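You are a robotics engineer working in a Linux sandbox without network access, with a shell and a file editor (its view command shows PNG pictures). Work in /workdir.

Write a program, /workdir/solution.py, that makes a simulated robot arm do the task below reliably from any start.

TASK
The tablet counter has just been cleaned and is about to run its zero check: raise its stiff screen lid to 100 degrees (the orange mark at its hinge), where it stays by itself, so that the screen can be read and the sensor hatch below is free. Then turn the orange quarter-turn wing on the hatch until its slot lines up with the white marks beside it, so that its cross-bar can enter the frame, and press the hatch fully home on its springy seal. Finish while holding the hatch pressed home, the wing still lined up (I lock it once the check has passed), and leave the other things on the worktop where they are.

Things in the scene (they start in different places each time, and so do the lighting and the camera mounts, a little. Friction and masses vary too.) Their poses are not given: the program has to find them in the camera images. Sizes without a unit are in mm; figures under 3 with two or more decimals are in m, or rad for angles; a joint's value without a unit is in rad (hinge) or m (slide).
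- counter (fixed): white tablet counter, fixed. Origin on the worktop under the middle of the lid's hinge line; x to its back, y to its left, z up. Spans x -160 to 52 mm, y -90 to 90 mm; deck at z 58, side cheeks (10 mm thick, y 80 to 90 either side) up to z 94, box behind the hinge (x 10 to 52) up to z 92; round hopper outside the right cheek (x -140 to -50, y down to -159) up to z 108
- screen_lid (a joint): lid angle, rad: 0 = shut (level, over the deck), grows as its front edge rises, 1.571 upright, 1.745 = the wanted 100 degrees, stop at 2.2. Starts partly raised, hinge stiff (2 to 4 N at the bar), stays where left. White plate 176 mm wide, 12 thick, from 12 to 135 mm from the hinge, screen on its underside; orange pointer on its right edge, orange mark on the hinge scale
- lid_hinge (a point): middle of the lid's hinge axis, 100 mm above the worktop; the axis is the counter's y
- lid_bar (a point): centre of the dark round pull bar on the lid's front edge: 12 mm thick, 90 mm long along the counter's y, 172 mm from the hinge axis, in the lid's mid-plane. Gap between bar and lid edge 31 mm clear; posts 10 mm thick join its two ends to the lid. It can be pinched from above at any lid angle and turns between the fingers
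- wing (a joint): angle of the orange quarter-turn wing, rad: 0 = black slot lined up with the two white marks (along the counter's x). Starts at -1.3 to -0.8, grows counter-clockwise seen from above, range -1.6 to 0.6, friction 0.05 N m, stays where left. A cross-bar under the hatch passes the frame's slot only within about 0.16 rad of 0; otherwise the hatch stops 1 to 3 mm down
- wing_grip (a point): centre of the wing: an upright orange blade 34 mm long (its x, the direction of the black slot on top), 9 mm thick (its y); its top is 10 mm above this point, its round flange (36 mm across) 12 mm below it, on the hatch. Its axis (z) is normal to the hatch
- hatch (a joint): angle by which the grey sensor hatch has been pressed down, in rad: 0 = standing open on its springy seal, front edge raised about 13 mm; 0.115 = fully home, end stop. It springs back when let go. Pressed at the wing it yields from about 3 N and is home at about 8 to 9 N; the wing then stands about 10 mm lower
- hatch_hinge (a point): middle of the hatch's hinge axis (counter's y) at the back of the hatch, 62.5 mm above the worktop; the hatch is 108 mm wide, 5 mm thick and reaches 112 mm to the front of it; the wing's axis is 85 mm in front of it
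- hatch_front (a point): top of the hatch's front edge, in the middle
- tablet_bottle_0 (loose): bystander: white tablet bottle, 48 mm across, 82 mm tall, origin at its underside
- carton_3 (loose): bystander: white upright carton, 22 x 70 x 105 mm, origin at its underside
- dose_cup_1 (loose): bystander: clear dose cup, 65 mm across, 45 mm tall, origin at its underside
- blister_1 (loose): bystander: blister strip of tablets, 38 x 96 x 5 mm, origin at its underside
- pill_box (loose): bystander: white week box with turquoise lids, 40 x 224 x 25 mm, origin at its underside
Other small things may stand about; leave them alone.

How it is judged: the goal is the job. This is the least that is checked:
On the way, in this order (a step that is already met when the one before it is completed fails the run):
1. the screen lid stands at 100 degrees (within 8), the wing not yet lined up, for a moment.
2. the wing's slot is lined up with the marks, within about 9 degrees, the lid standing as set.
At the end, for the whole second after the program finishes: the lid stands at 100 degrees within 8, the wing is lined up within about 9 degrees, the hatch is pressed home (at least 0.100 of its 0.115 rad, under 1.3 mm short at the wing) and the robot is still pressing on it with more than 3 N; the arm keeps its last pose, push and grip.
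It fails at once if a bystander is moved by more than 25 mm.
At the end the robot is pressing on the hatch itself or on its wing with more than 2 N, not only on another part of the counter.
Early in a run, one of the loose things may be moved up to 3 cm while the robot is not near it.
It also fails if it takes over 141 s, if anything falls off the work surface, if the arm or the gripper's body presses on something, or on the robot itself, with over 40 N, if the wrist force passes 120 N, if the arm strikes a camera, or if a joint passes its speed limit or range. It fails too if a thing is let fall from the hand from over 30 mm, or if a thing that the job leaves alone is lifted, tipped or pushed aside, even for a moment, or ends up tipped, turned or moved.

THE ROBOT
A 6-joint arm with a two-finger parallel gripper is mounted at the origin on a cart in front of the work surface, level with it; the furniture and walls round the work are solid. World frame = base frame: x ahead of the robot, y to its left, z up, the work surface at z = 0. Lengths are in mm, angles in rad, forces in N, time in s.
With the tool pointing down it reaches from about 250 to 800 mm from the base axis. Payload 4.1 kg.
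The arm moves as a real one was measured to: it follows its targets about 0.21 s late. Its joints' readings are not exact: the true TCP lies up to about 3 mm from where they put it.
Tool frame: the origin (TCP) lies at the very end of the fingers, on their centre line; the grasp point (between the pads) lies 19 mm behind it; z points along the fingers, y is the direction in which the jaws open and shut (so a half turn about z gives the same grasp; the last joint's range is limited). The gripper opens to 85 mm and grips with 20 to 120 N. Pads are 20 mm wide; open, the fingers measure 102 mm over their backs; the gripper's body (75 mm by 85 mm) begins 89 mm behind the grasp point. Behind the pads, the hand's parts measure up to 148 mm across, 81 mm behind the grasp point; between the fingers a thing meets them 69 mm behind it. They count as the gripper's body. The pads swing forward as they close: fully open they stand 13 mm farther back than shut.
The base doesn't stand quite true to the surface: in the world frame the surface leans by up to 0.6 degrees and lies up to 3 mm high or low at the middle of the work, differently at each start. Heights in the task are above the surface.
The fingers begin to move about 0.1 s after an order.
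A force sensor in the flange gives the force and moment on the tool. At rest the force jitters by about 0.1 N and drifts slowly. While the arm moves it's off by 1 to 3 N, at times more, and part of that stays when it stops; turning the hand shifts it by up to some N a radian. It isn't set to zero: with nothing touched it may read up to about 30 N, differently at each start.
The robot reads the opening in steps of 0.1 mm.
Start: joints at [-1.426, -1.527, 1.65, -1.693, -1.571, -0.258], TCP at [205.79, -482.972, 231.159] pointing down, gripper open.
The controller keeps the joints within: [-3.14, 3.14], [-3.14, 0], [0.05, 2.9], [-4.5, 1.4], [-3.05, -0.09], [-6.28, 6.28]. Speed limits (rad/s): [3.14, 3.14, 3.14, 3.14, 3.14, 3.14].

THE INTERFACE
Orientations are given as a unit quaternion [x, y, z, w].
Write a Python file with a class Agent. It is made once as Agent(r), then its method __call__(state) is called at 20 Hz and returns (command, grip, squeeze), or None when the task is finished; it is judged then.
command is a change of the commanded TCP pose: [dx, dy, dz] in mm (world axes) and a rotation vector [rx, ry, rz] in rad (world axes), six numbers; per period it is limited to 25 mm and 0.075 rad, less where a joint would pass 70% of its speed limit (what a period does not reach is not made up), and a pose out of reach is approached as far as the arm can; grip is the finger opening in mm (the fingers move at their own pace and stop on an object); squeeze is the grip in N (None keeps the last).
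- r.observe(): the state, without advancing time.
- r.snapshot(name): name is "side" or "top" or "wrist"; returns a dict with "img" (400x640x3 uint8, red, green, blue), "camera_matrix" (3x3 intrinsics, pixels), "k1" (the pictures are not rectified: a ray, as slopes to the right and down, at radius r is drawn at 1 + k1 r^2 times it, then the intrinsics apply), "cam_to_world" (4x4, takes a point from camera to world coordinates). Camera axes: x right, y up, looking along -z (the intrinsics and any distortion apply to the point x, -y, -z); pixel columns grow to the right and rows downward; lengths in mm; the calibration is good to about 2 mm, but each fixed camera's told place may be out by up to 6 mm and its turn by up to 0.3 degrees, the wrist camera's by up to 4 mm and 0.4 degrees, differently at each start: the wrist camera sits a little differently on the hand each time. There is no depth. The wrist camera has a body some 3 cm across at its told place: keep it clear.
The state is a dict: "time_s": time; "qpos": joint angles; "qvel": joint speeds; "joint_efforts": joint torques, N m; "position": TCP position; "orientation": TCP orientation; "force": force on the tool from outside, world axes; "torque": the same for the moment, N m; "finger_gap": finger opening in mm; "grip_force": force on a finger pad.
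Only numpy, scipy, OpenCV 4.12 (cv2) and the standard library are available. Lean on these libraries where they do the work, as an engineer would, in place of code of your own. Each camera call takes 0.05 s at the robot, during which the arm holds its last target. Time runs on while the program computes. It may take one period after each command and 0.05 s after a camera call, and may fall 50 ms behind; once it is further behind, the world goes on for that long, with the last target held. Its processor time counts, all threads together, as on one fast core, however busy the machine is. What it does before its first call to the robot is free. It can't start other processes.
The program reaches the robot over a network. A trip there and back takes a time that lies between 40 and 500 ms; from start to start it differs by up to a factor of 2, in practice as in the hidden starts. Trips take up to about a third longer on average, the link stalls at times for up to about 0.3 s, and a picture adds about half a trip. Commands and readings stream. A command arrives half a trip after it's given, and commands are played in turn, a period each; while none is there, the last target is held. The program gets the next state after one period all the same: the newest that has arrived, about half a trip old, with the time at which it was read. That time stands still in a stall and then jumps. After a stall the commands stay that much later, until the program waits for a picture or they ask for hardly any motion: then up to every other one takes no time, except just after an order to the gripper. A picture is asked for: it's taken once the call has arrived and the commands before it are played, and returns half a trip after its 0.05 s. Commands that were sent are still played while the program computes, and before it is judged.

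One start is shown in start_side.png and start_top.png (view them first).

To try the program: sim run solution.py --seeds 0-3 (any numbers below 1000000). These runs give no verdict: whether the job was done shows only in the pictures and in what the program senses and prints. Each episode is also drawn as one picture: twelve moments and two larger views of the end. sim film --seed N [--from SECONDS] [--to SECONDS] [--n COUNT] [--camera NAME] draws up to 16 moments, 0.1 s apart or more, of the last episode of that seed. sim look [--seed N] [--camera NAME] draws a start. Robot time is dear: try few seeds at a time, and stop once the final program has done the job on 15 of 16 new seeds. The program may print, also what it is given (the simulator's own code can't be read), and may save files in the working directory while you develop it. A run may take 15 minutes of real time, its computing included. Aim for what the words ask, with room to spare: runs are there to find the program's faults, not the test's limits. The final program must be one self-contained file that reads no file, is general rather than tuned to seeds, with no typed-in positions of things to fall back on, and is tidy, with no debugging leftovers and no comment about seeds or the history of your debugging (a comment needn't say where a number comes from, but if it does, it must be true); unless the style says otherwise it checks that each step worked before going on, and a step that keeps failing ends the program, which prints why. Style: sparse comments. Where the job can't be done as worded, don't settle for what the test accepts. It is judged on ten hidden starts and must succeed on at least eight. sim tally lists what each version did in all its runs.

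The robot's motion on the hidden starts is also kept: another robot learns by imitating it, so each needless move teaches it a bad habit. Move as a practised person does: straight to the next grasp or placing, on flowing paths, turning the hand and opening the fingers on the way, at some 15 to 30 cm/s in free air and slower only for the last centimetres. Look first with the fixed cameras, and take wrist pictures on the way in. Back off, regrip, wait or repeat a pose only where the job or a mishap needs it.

View /workdir/start_side.png

View /workdir/start_top.png

```bash
cd /workdir; ls -la; sim --help; sim run --help; sim look --help; sim film --help; nproc; python3 -V
```

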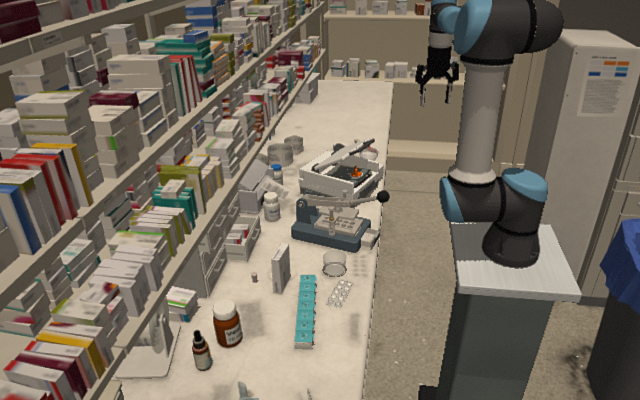

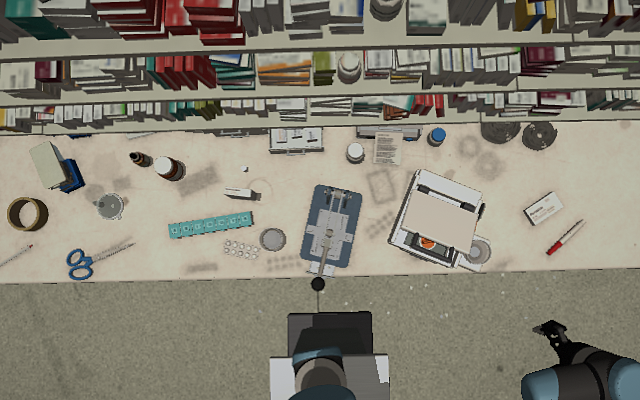

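```text
total 796
drwxr-xr-x  3 agent agent   4096 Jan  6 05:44 .
drwxr-xr-x 23 root  root    4096 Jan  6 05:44 ..
drwxr-xr-x  2 agent agent   4096 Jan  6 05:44 pics
-rw-r--r--  1 agent agent 428278 Jan  1  1970 start_side.png
-rw-r--r--  1 agent agent 371657 Jan  1  1970 start_top.png
usage: sim [-h] {run,look,film,tally} ...

positional arguments:
  {run,look,film,tally}

options:
  -h, --help            show this help message and exit
usage: sim run [-h] [--seeds SEEDS] [--film] program

positional arguments:
  program

options:
  -h, --help     show this help message and exit
  --seeds SEEDS
  --film
usage: sim look [-h] [--seed SEED] [--camera CAMERA]

options:
  -h, --help       show this help message and exit
  --seed SEED
  --camera CAMERA
usage: sim film [-h] [--seed SEED] [--from START] [--to STOP] [--n N]
                [--camera CAMERA]

options:
  -h, --help       show this help message and exit
  --seed SEED
  --from START
  --to STOP
  --n N
  --camera CAMERA
4
Python 3.13.15
```

```bash
cd /workdir; for s in 1 2 3; do for c in top side; do sim look --seed $s --camera $c; done; done; sim look --seed 1 --camera wrist; ls pics; sim tally; python3 -c "import cv2,scipy,matplotlib"
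```

```text
picture: /workdir/pics/look_1.png
picture: /workdir/pics/look_2.png
picture: /workdir/pics/look_3.png
picture: /workdir/pics/look_4.png
picture: /workdir/pics/look_5.png
picture: /workdir/pics/look_6.png
picture: /workdir/pics/look_7.png
look_1.png
look_2.png
look_3.png
look_4.png
look_5.png
look_6.png
look_7.png
no runs yet
Traceback (most recent call last):
  File "<string>", line 1, in <module>
    import cv2,scipy,matplotlib
ModuleNotFoundError: No module named 'matplotlib'
```

```bash
cd /workdir; python3 -c "
import cv2,numpy as np
I=[cv2.imread(f'pics/look_{i}.png') for i in range(1,8)]
print([i.shape for i in I])
cv2.imwrite('m.png',np.vstack([np.hstack(I[0:2]),np.hstack(I[2:4]),np.hstack(I[4:6])]))"
```

View /workdir/m.png

View /workdir/pics/look_7.png

```text
[(400, 640, 3), (400, 640, 3), (400, 640, 3), (400, 640, 3), (400, 640, 3), (400, 640, 3), (400, 640, 3)]
```

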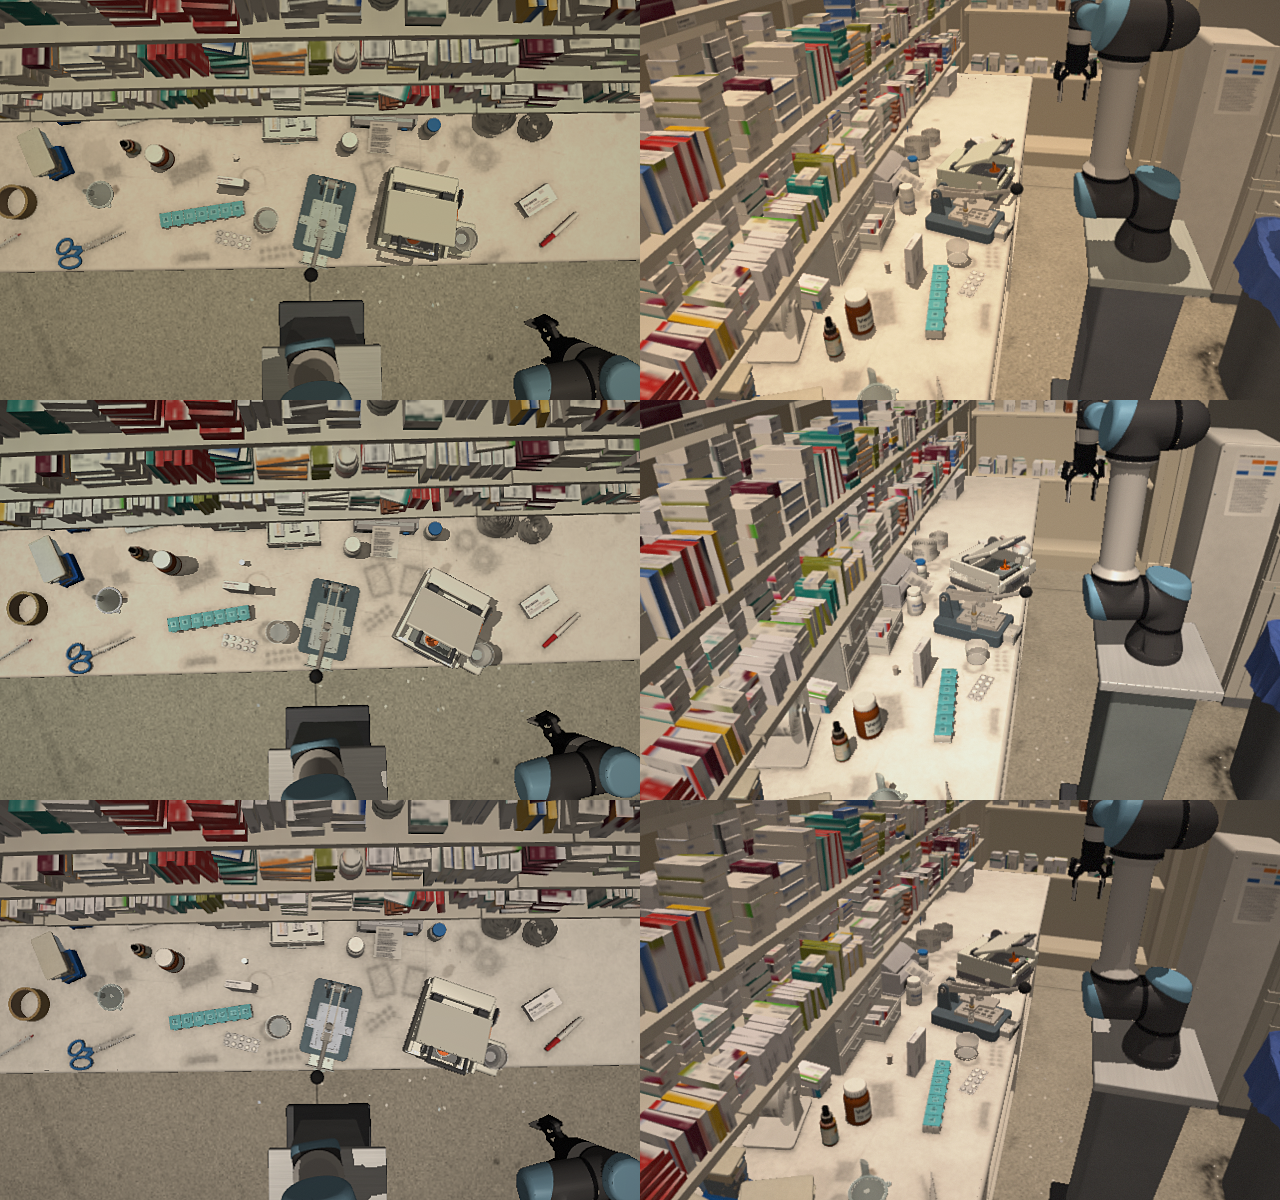

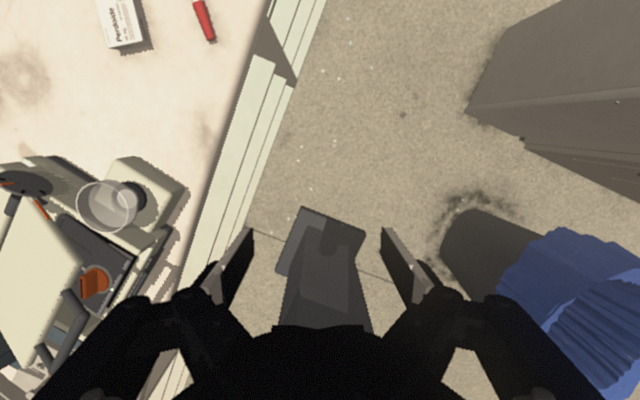

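```bash
cd /workdir; mkdir -p d; cat > probe.py <<'E'
import numpy as np, pickle, time, os
class Agent:
    def __init__(s,r):
        s.r=r
    def __call__(s,st):
        np.set_printoptions(precision=3,suppress=True)
        print(st)
        D={n:s.r.snapshot(n) for n in ('top','side','wrist')}
        for n in D: print(n,D[n]['camera_matrix'],D[n]['k1'],D[n]['cam_to_world'])
        D['st']=st
        print(s.r.observe()['time_s'])
        pickle.dump(D,open(f'/workdir/d/p{len(os.listdir("/workdir/d"))}.pkl','wb'))
        return None
E
sim run probe.py --seeds 0-0; ls d pics
```

```text
seed 0: ran (3.22 s)
  peaks (forces smoothed over 0.04 s; joint_speed as a share of its limit): {'wrist_N': 0.02, 'joint_speed': 0.0}
  printed:
    {'time_s': 0.0, 'qpos': array([-1.426, -1.527,  1.65 , -1.693, -1.571, -0.258]), 'qvel': array([ 0.   , -0.   , -0.001,  0.   , -0.001, -0.   ]), 'joint_efforts': array([ -0.083, -24.594, -22.969,  -2.537,  -0.008,   0.009]), 'position': array([ 205.78 , -482.957,  231.142]), 'orientation': array([ 0.834, -0.551, -0.   , -0.   ]), 'force': array([  3.896,   7.37 , -12.338]), 'torque': array([ 0.235, -0.017,  0.065]), 'grip_force': 0.0, 'finger_gap': 85.392}
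    top [[518.647   0.    325.877]
     [  0.    518.647 206.438]
     [  0.      0.      1.   ]] -0.04408611429646328 [[   0.003    0.997   -0.08   441.67 ]
     [  -1.       0.002   -0.004   -1.094]
     [  -0.004    0.08     0.997 1399.622]
     [   0.       0.       0.       1.   ]]
    side [[472.93    0.    315.59 ]
     [  0.    472.93  200.671]
     [  0.      0.      1.   ]] -0.08449483945484527 [[  -0.981    0.084   -0.172  299.133]
     [  -0.191   -0.492    0.849 1106.817]
     [  -0.013    0.867    0.499  752.629]
     [   0.       0.       0.       1.   ]]
    wrist [[277.947   0.    316.956]
     [  0.    277.947 196.08 ]
     [  0.      0.      1.   ]] -0.02409642407524348 [[  -0.92     0.381    0.097  236.521]
     [  -0.393   -0.891   -0.228 -549.973]
     [  -0.001   -0.248    0.969  420.312]
     [   0.       0.       0.       1.   ]]
    1.6917
1 run
d:
p0.pkl

pics:
look_1.png
look_2.png
look_3.png
look_4.png
look_5.png
look_6.png
look_7.png
```

```bash
cd /workdir; cat > lib.py <<'E'
import numpy as np, cv2, pickle
np.set_printoptions(precision=2,suppress=True,linewidth=150)
def ray(c,uv):
    K=c['camera_matrix'];T=c['cam_to_world']
    p=cv2.undistortPoints(np.float64(uv).reshape(-1,1,2),K,np.array([c['k1'],0,0,0.])).reshape(-1,2)
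    d=np.c_[p[:,0],-p[:,1],-np.ones(len(p))]@T[:3,:3].T
    return T[:3,3],d
def onz(c,uv,z):
    o,d=ray(c,uv);return o+d*((z-o[2])/d[:,2])[:,None]
def proj(c,P):
    T=c['cam_to_world'];K=c['camera_matrix']
    q=(np.atleast_2d(P)-T[:3,3])@T[:3,:3]
    s=np.c_[q[:,0],-q[:,1]]/-q[:,2:3]
    s=s*(1+c['k1']*(s**2).sum(1))[:,None]
    return s*[K[0,0],K[1,1]]+K[:2,2]
def tri(*obs):
    A=np.zeros((3,3));b=np.zeros(3)
    for c,uv in obs:
        o,d=ray(c,uv);d=d[0]/np.linalg.norm(d[0]);M=np.eye(3)-np.outer(d,d);A+=M;b+=M@o
    return np.linalg.solve(A,b)
def crop(img,x0,y0,w,h,s):
    return cv2.resize(img[y0:y0+h,x0:x0+w,::-1],None,fx=s,fy=s,interpolation=cv2.INTER_CUBIC)
E
python3 -c "
from lib import *
D=pickle.load(open('d/p0.pkl','rb'))
cv2.imwrite('m.png',np.hstack([crop(D['top']['img'],370,150,140,140,5),crop(D['side']['img'],270,100,140,140,5)]))
print(onz(D['top'],[[445,195],[428,243]],90))
print(onz(D['top'],[[445,122],[445,270]],0))
for z in (200,300,400,500,600): print(onz(D['top'],[[445,116],[445,90],[445,40]],z))
"
```

View /workdir/m.png

```text
[[ 577.17 -298.39   90.  ]
 [ 455.39 -253.5    90.  ]]
[[ 788.34 -322.39    0.  ]
 [ 383.99 -315.82    0.  ]]
[[ 753.23 -276.76  200.  ]
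 [ 816.2  -278.01  200.  ]
 [ 939.35 -280.64  200.  ]]
[[ 727.26 -253.78  300.  ]
 [ 784.98 -254.92  300.  ]
 [ 897.87 -257.34  300.  ]]
[[ 701.29 -230.8   400.  ]
 [ 753.76 -231.84  400.  ]
 [ 856.38 -234.04  400.  ]]
[[ 675.32 -207.82  500.  ]
 [ 722.54 -208.76  500.  ]
 [ 814.89 -210.73  500.  ]]
[[ 649.35 -184.84  600.  ]
 [ 691.32 -185.67  600.  ]
 [ 773.41 -187.43  600.  ]]
```

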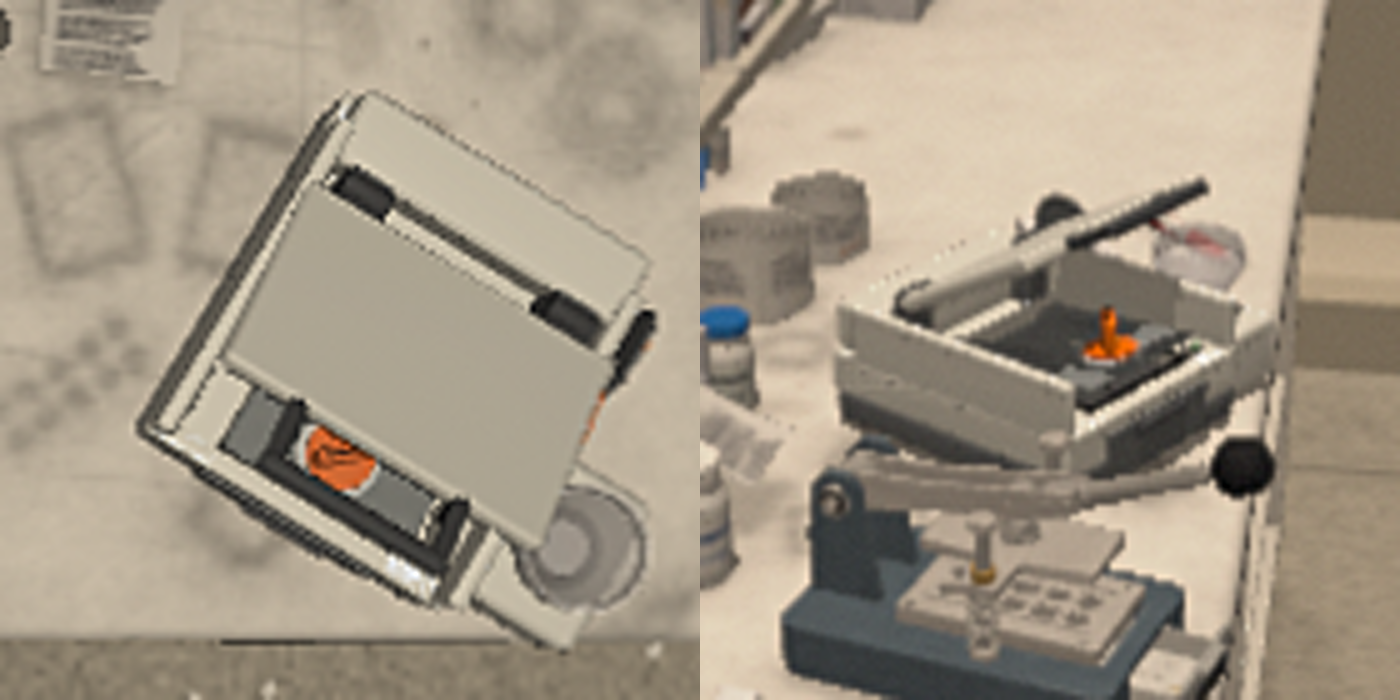

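```bash
cd /workdir; python3 -c "
from lib import *
D=pickle.load(open('d/p0.pkl','rb'))
k=onz(D['top'],[[442.6,188],[483,213.2]],100);print(k,k.mean(0),np.degrees(np.arctan2(*(k[0]-k[1])[1::-1]))-90)
print(tri((D['top'],[437.5,241.5]),(D['side'],[351.3,167])))
"
cat > probe2.py <<'E'
import numpy as np, pickle
from scipy.spatial.transform import Rotation as R
def down(a): # a: direction of tool y
    y=np.array([np.cos(a),np.sin(a),0]);z=np.array([0,0,-1.]);return R.from_matrix(np.c_[np.cross(y,z),y,z])
class Agent:
    def __init__(s,r): s.r=r;s.g=s.run();s.grip=85
    def __call__(s,st):
        s.st=st;return next(s.g,None)
    def go(s,p,Q,T):
        p0,Q0=s.p.copy(),s.Q;n=int(T*20);rv=(Q*Q0.inv()).as_rotvec();l=0
        for i in range(1,n+1):
            u=i/n;u=u*u*(3-2*u)
            yield np.r_[(p-p0)*(u-l),rv*(u-l)],s.grip,20
            l=u
        s.p,s.Q=np.array(p,float),Q
    def wait(s,n):
        for i in range(n): yield np.zeros(6),s.grip,20
    def run(s):
        s.p=s.st['position'].copy();s.Q=R.from_quat(s.st['orientation'])
        D=[]
        def snap():
            c=s.r.snapshot('wrist');c['st']=s.r.observe();D.append(c);print(c['st']['time_s'],c['st']['position'],s.p,c['st']['force'],c['st']['finger_gap'],c['st']['qpos'])
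        yaw=np.radians(-31);H=np.array([562,-339,0.]);C=R.from_euler('z',yaw)
        V=[((-160,0,290),180,85),((-160,0,230),180,36),((-220,40,200),180,0),((-120,-60,230),180,20),((-120,0,230),270,36),((-140,60,230),360,36),((-140,-20,230),360,36)]
        for p,a,g in V:
            s.grip=g
            d=down(yaw+np.radians(a))
            yield from s.go(H+C.apply(p),d,2.0)
            yield from s.wait(10)
            snap()
        pickle.dump(D,open('/workdir/d/views0.pkl','wb'))
E
```

```text
[[ 593.88 -290.33  100.  ]
 [ 530.33 -391.53  100.  ]] [ 562.1  -340.93  100.  ] -32.12634598866148
[ 459.33 -280.48   76.31]
```

```bash
cd /workdir; sim run probe2.py --seeds 0-0; python3 -c "
from lib import *
D=pickle.load(open('d/views0.pkl','rb'))
I=[d['img'][:,:,::-1] for d in D];I.append(pickle.load(open('d/p0.pkl','rb'))['wrist']['img'][:,:,::-1])
cv2.imwrite('m.png',np.vstack([np.hstack(I[i:i+2]) for i in range(0,8,2)]))"
```

View /workdir/m.png

```text
seed 0: ran (23.45 s)
  peaks (forces smoothed over 0.04 s; joint_speed as a share of its limit): {'wrist_N': 0.49, 'joint_speed': 0.37}
  printed:
    2.9333 [ 424.85659363 -256.61136827  290.03028437] [ 424.85323189 -256.59390801  290.        ] [  8.83750213   3.3057519  -12.80985511] 84.96000000000001 [-0.816672 -1.603632  1.576128 -1.543344 -1.570872  1.295124]
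    6.1 [ 424.85599567 -256.6053241   230.00147317] [ 424.85323189 -256.59390801  230.        ] [  8.80230833   3.91043679 -12.03271231] 36.00000000000001 [-0.816672 -1.596588  1.722756 -1.69692  -1.57086   1.295196]
    9.2917 [ 394.03355739 -191.41986863  200.02032809] [ 394.02471684 -191.40493149  200.        ] [  9.06892326   3.3755733  -12.6054567 ] 0.0 [-0.763044 -1.731192  1.921104 -1.760712 -1.57086   1.348848]
    12.45 [ 428.24389543 -328.61668125  230.00335063] [ 428.23763942 -328.62546905  230.        ] [  8.83527851   3.82782053 -12.5462329 ] 20.016 [-0.905352 -1.491012  1.614072 -1.693848 -1.570848  1.20654 ]
    15.6 [ 459.15259712 -277.20338966  230.02840809] [ 459.13992392 -277.19543101  230.        ] [ -0.81951021   6.02102542 -12.03107086] 36.00000000000001 [-0.795684 -1.499424  1.623132 -1.694568 -1.570776 -0.254496]
    18.8167 [ 472.89694001 -215.49330962  230.00818455] [ 472.8988624  -215.46463147  230.        ] [ -3.8025571   -2.47806759 -12.29105439] 36.00000000000001 [-0.688368 -1.539672  1.66566  -1.696752 -1.5708   -1.717992]
    21.9333 [ 431.71039381 -284.06145843  230.03076494] [ 431.6958164  -284.03801553  230.        ] [ -3.43777449  -1.64799466 -12.20804562] 36.00000000000001 [-0.844308 -1.546764  1.67292  -1.696968 -1.570728 -1.87398 ]
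seed 0 drawn, picture: /workdir/pics/film_2_0.png
1 run
```

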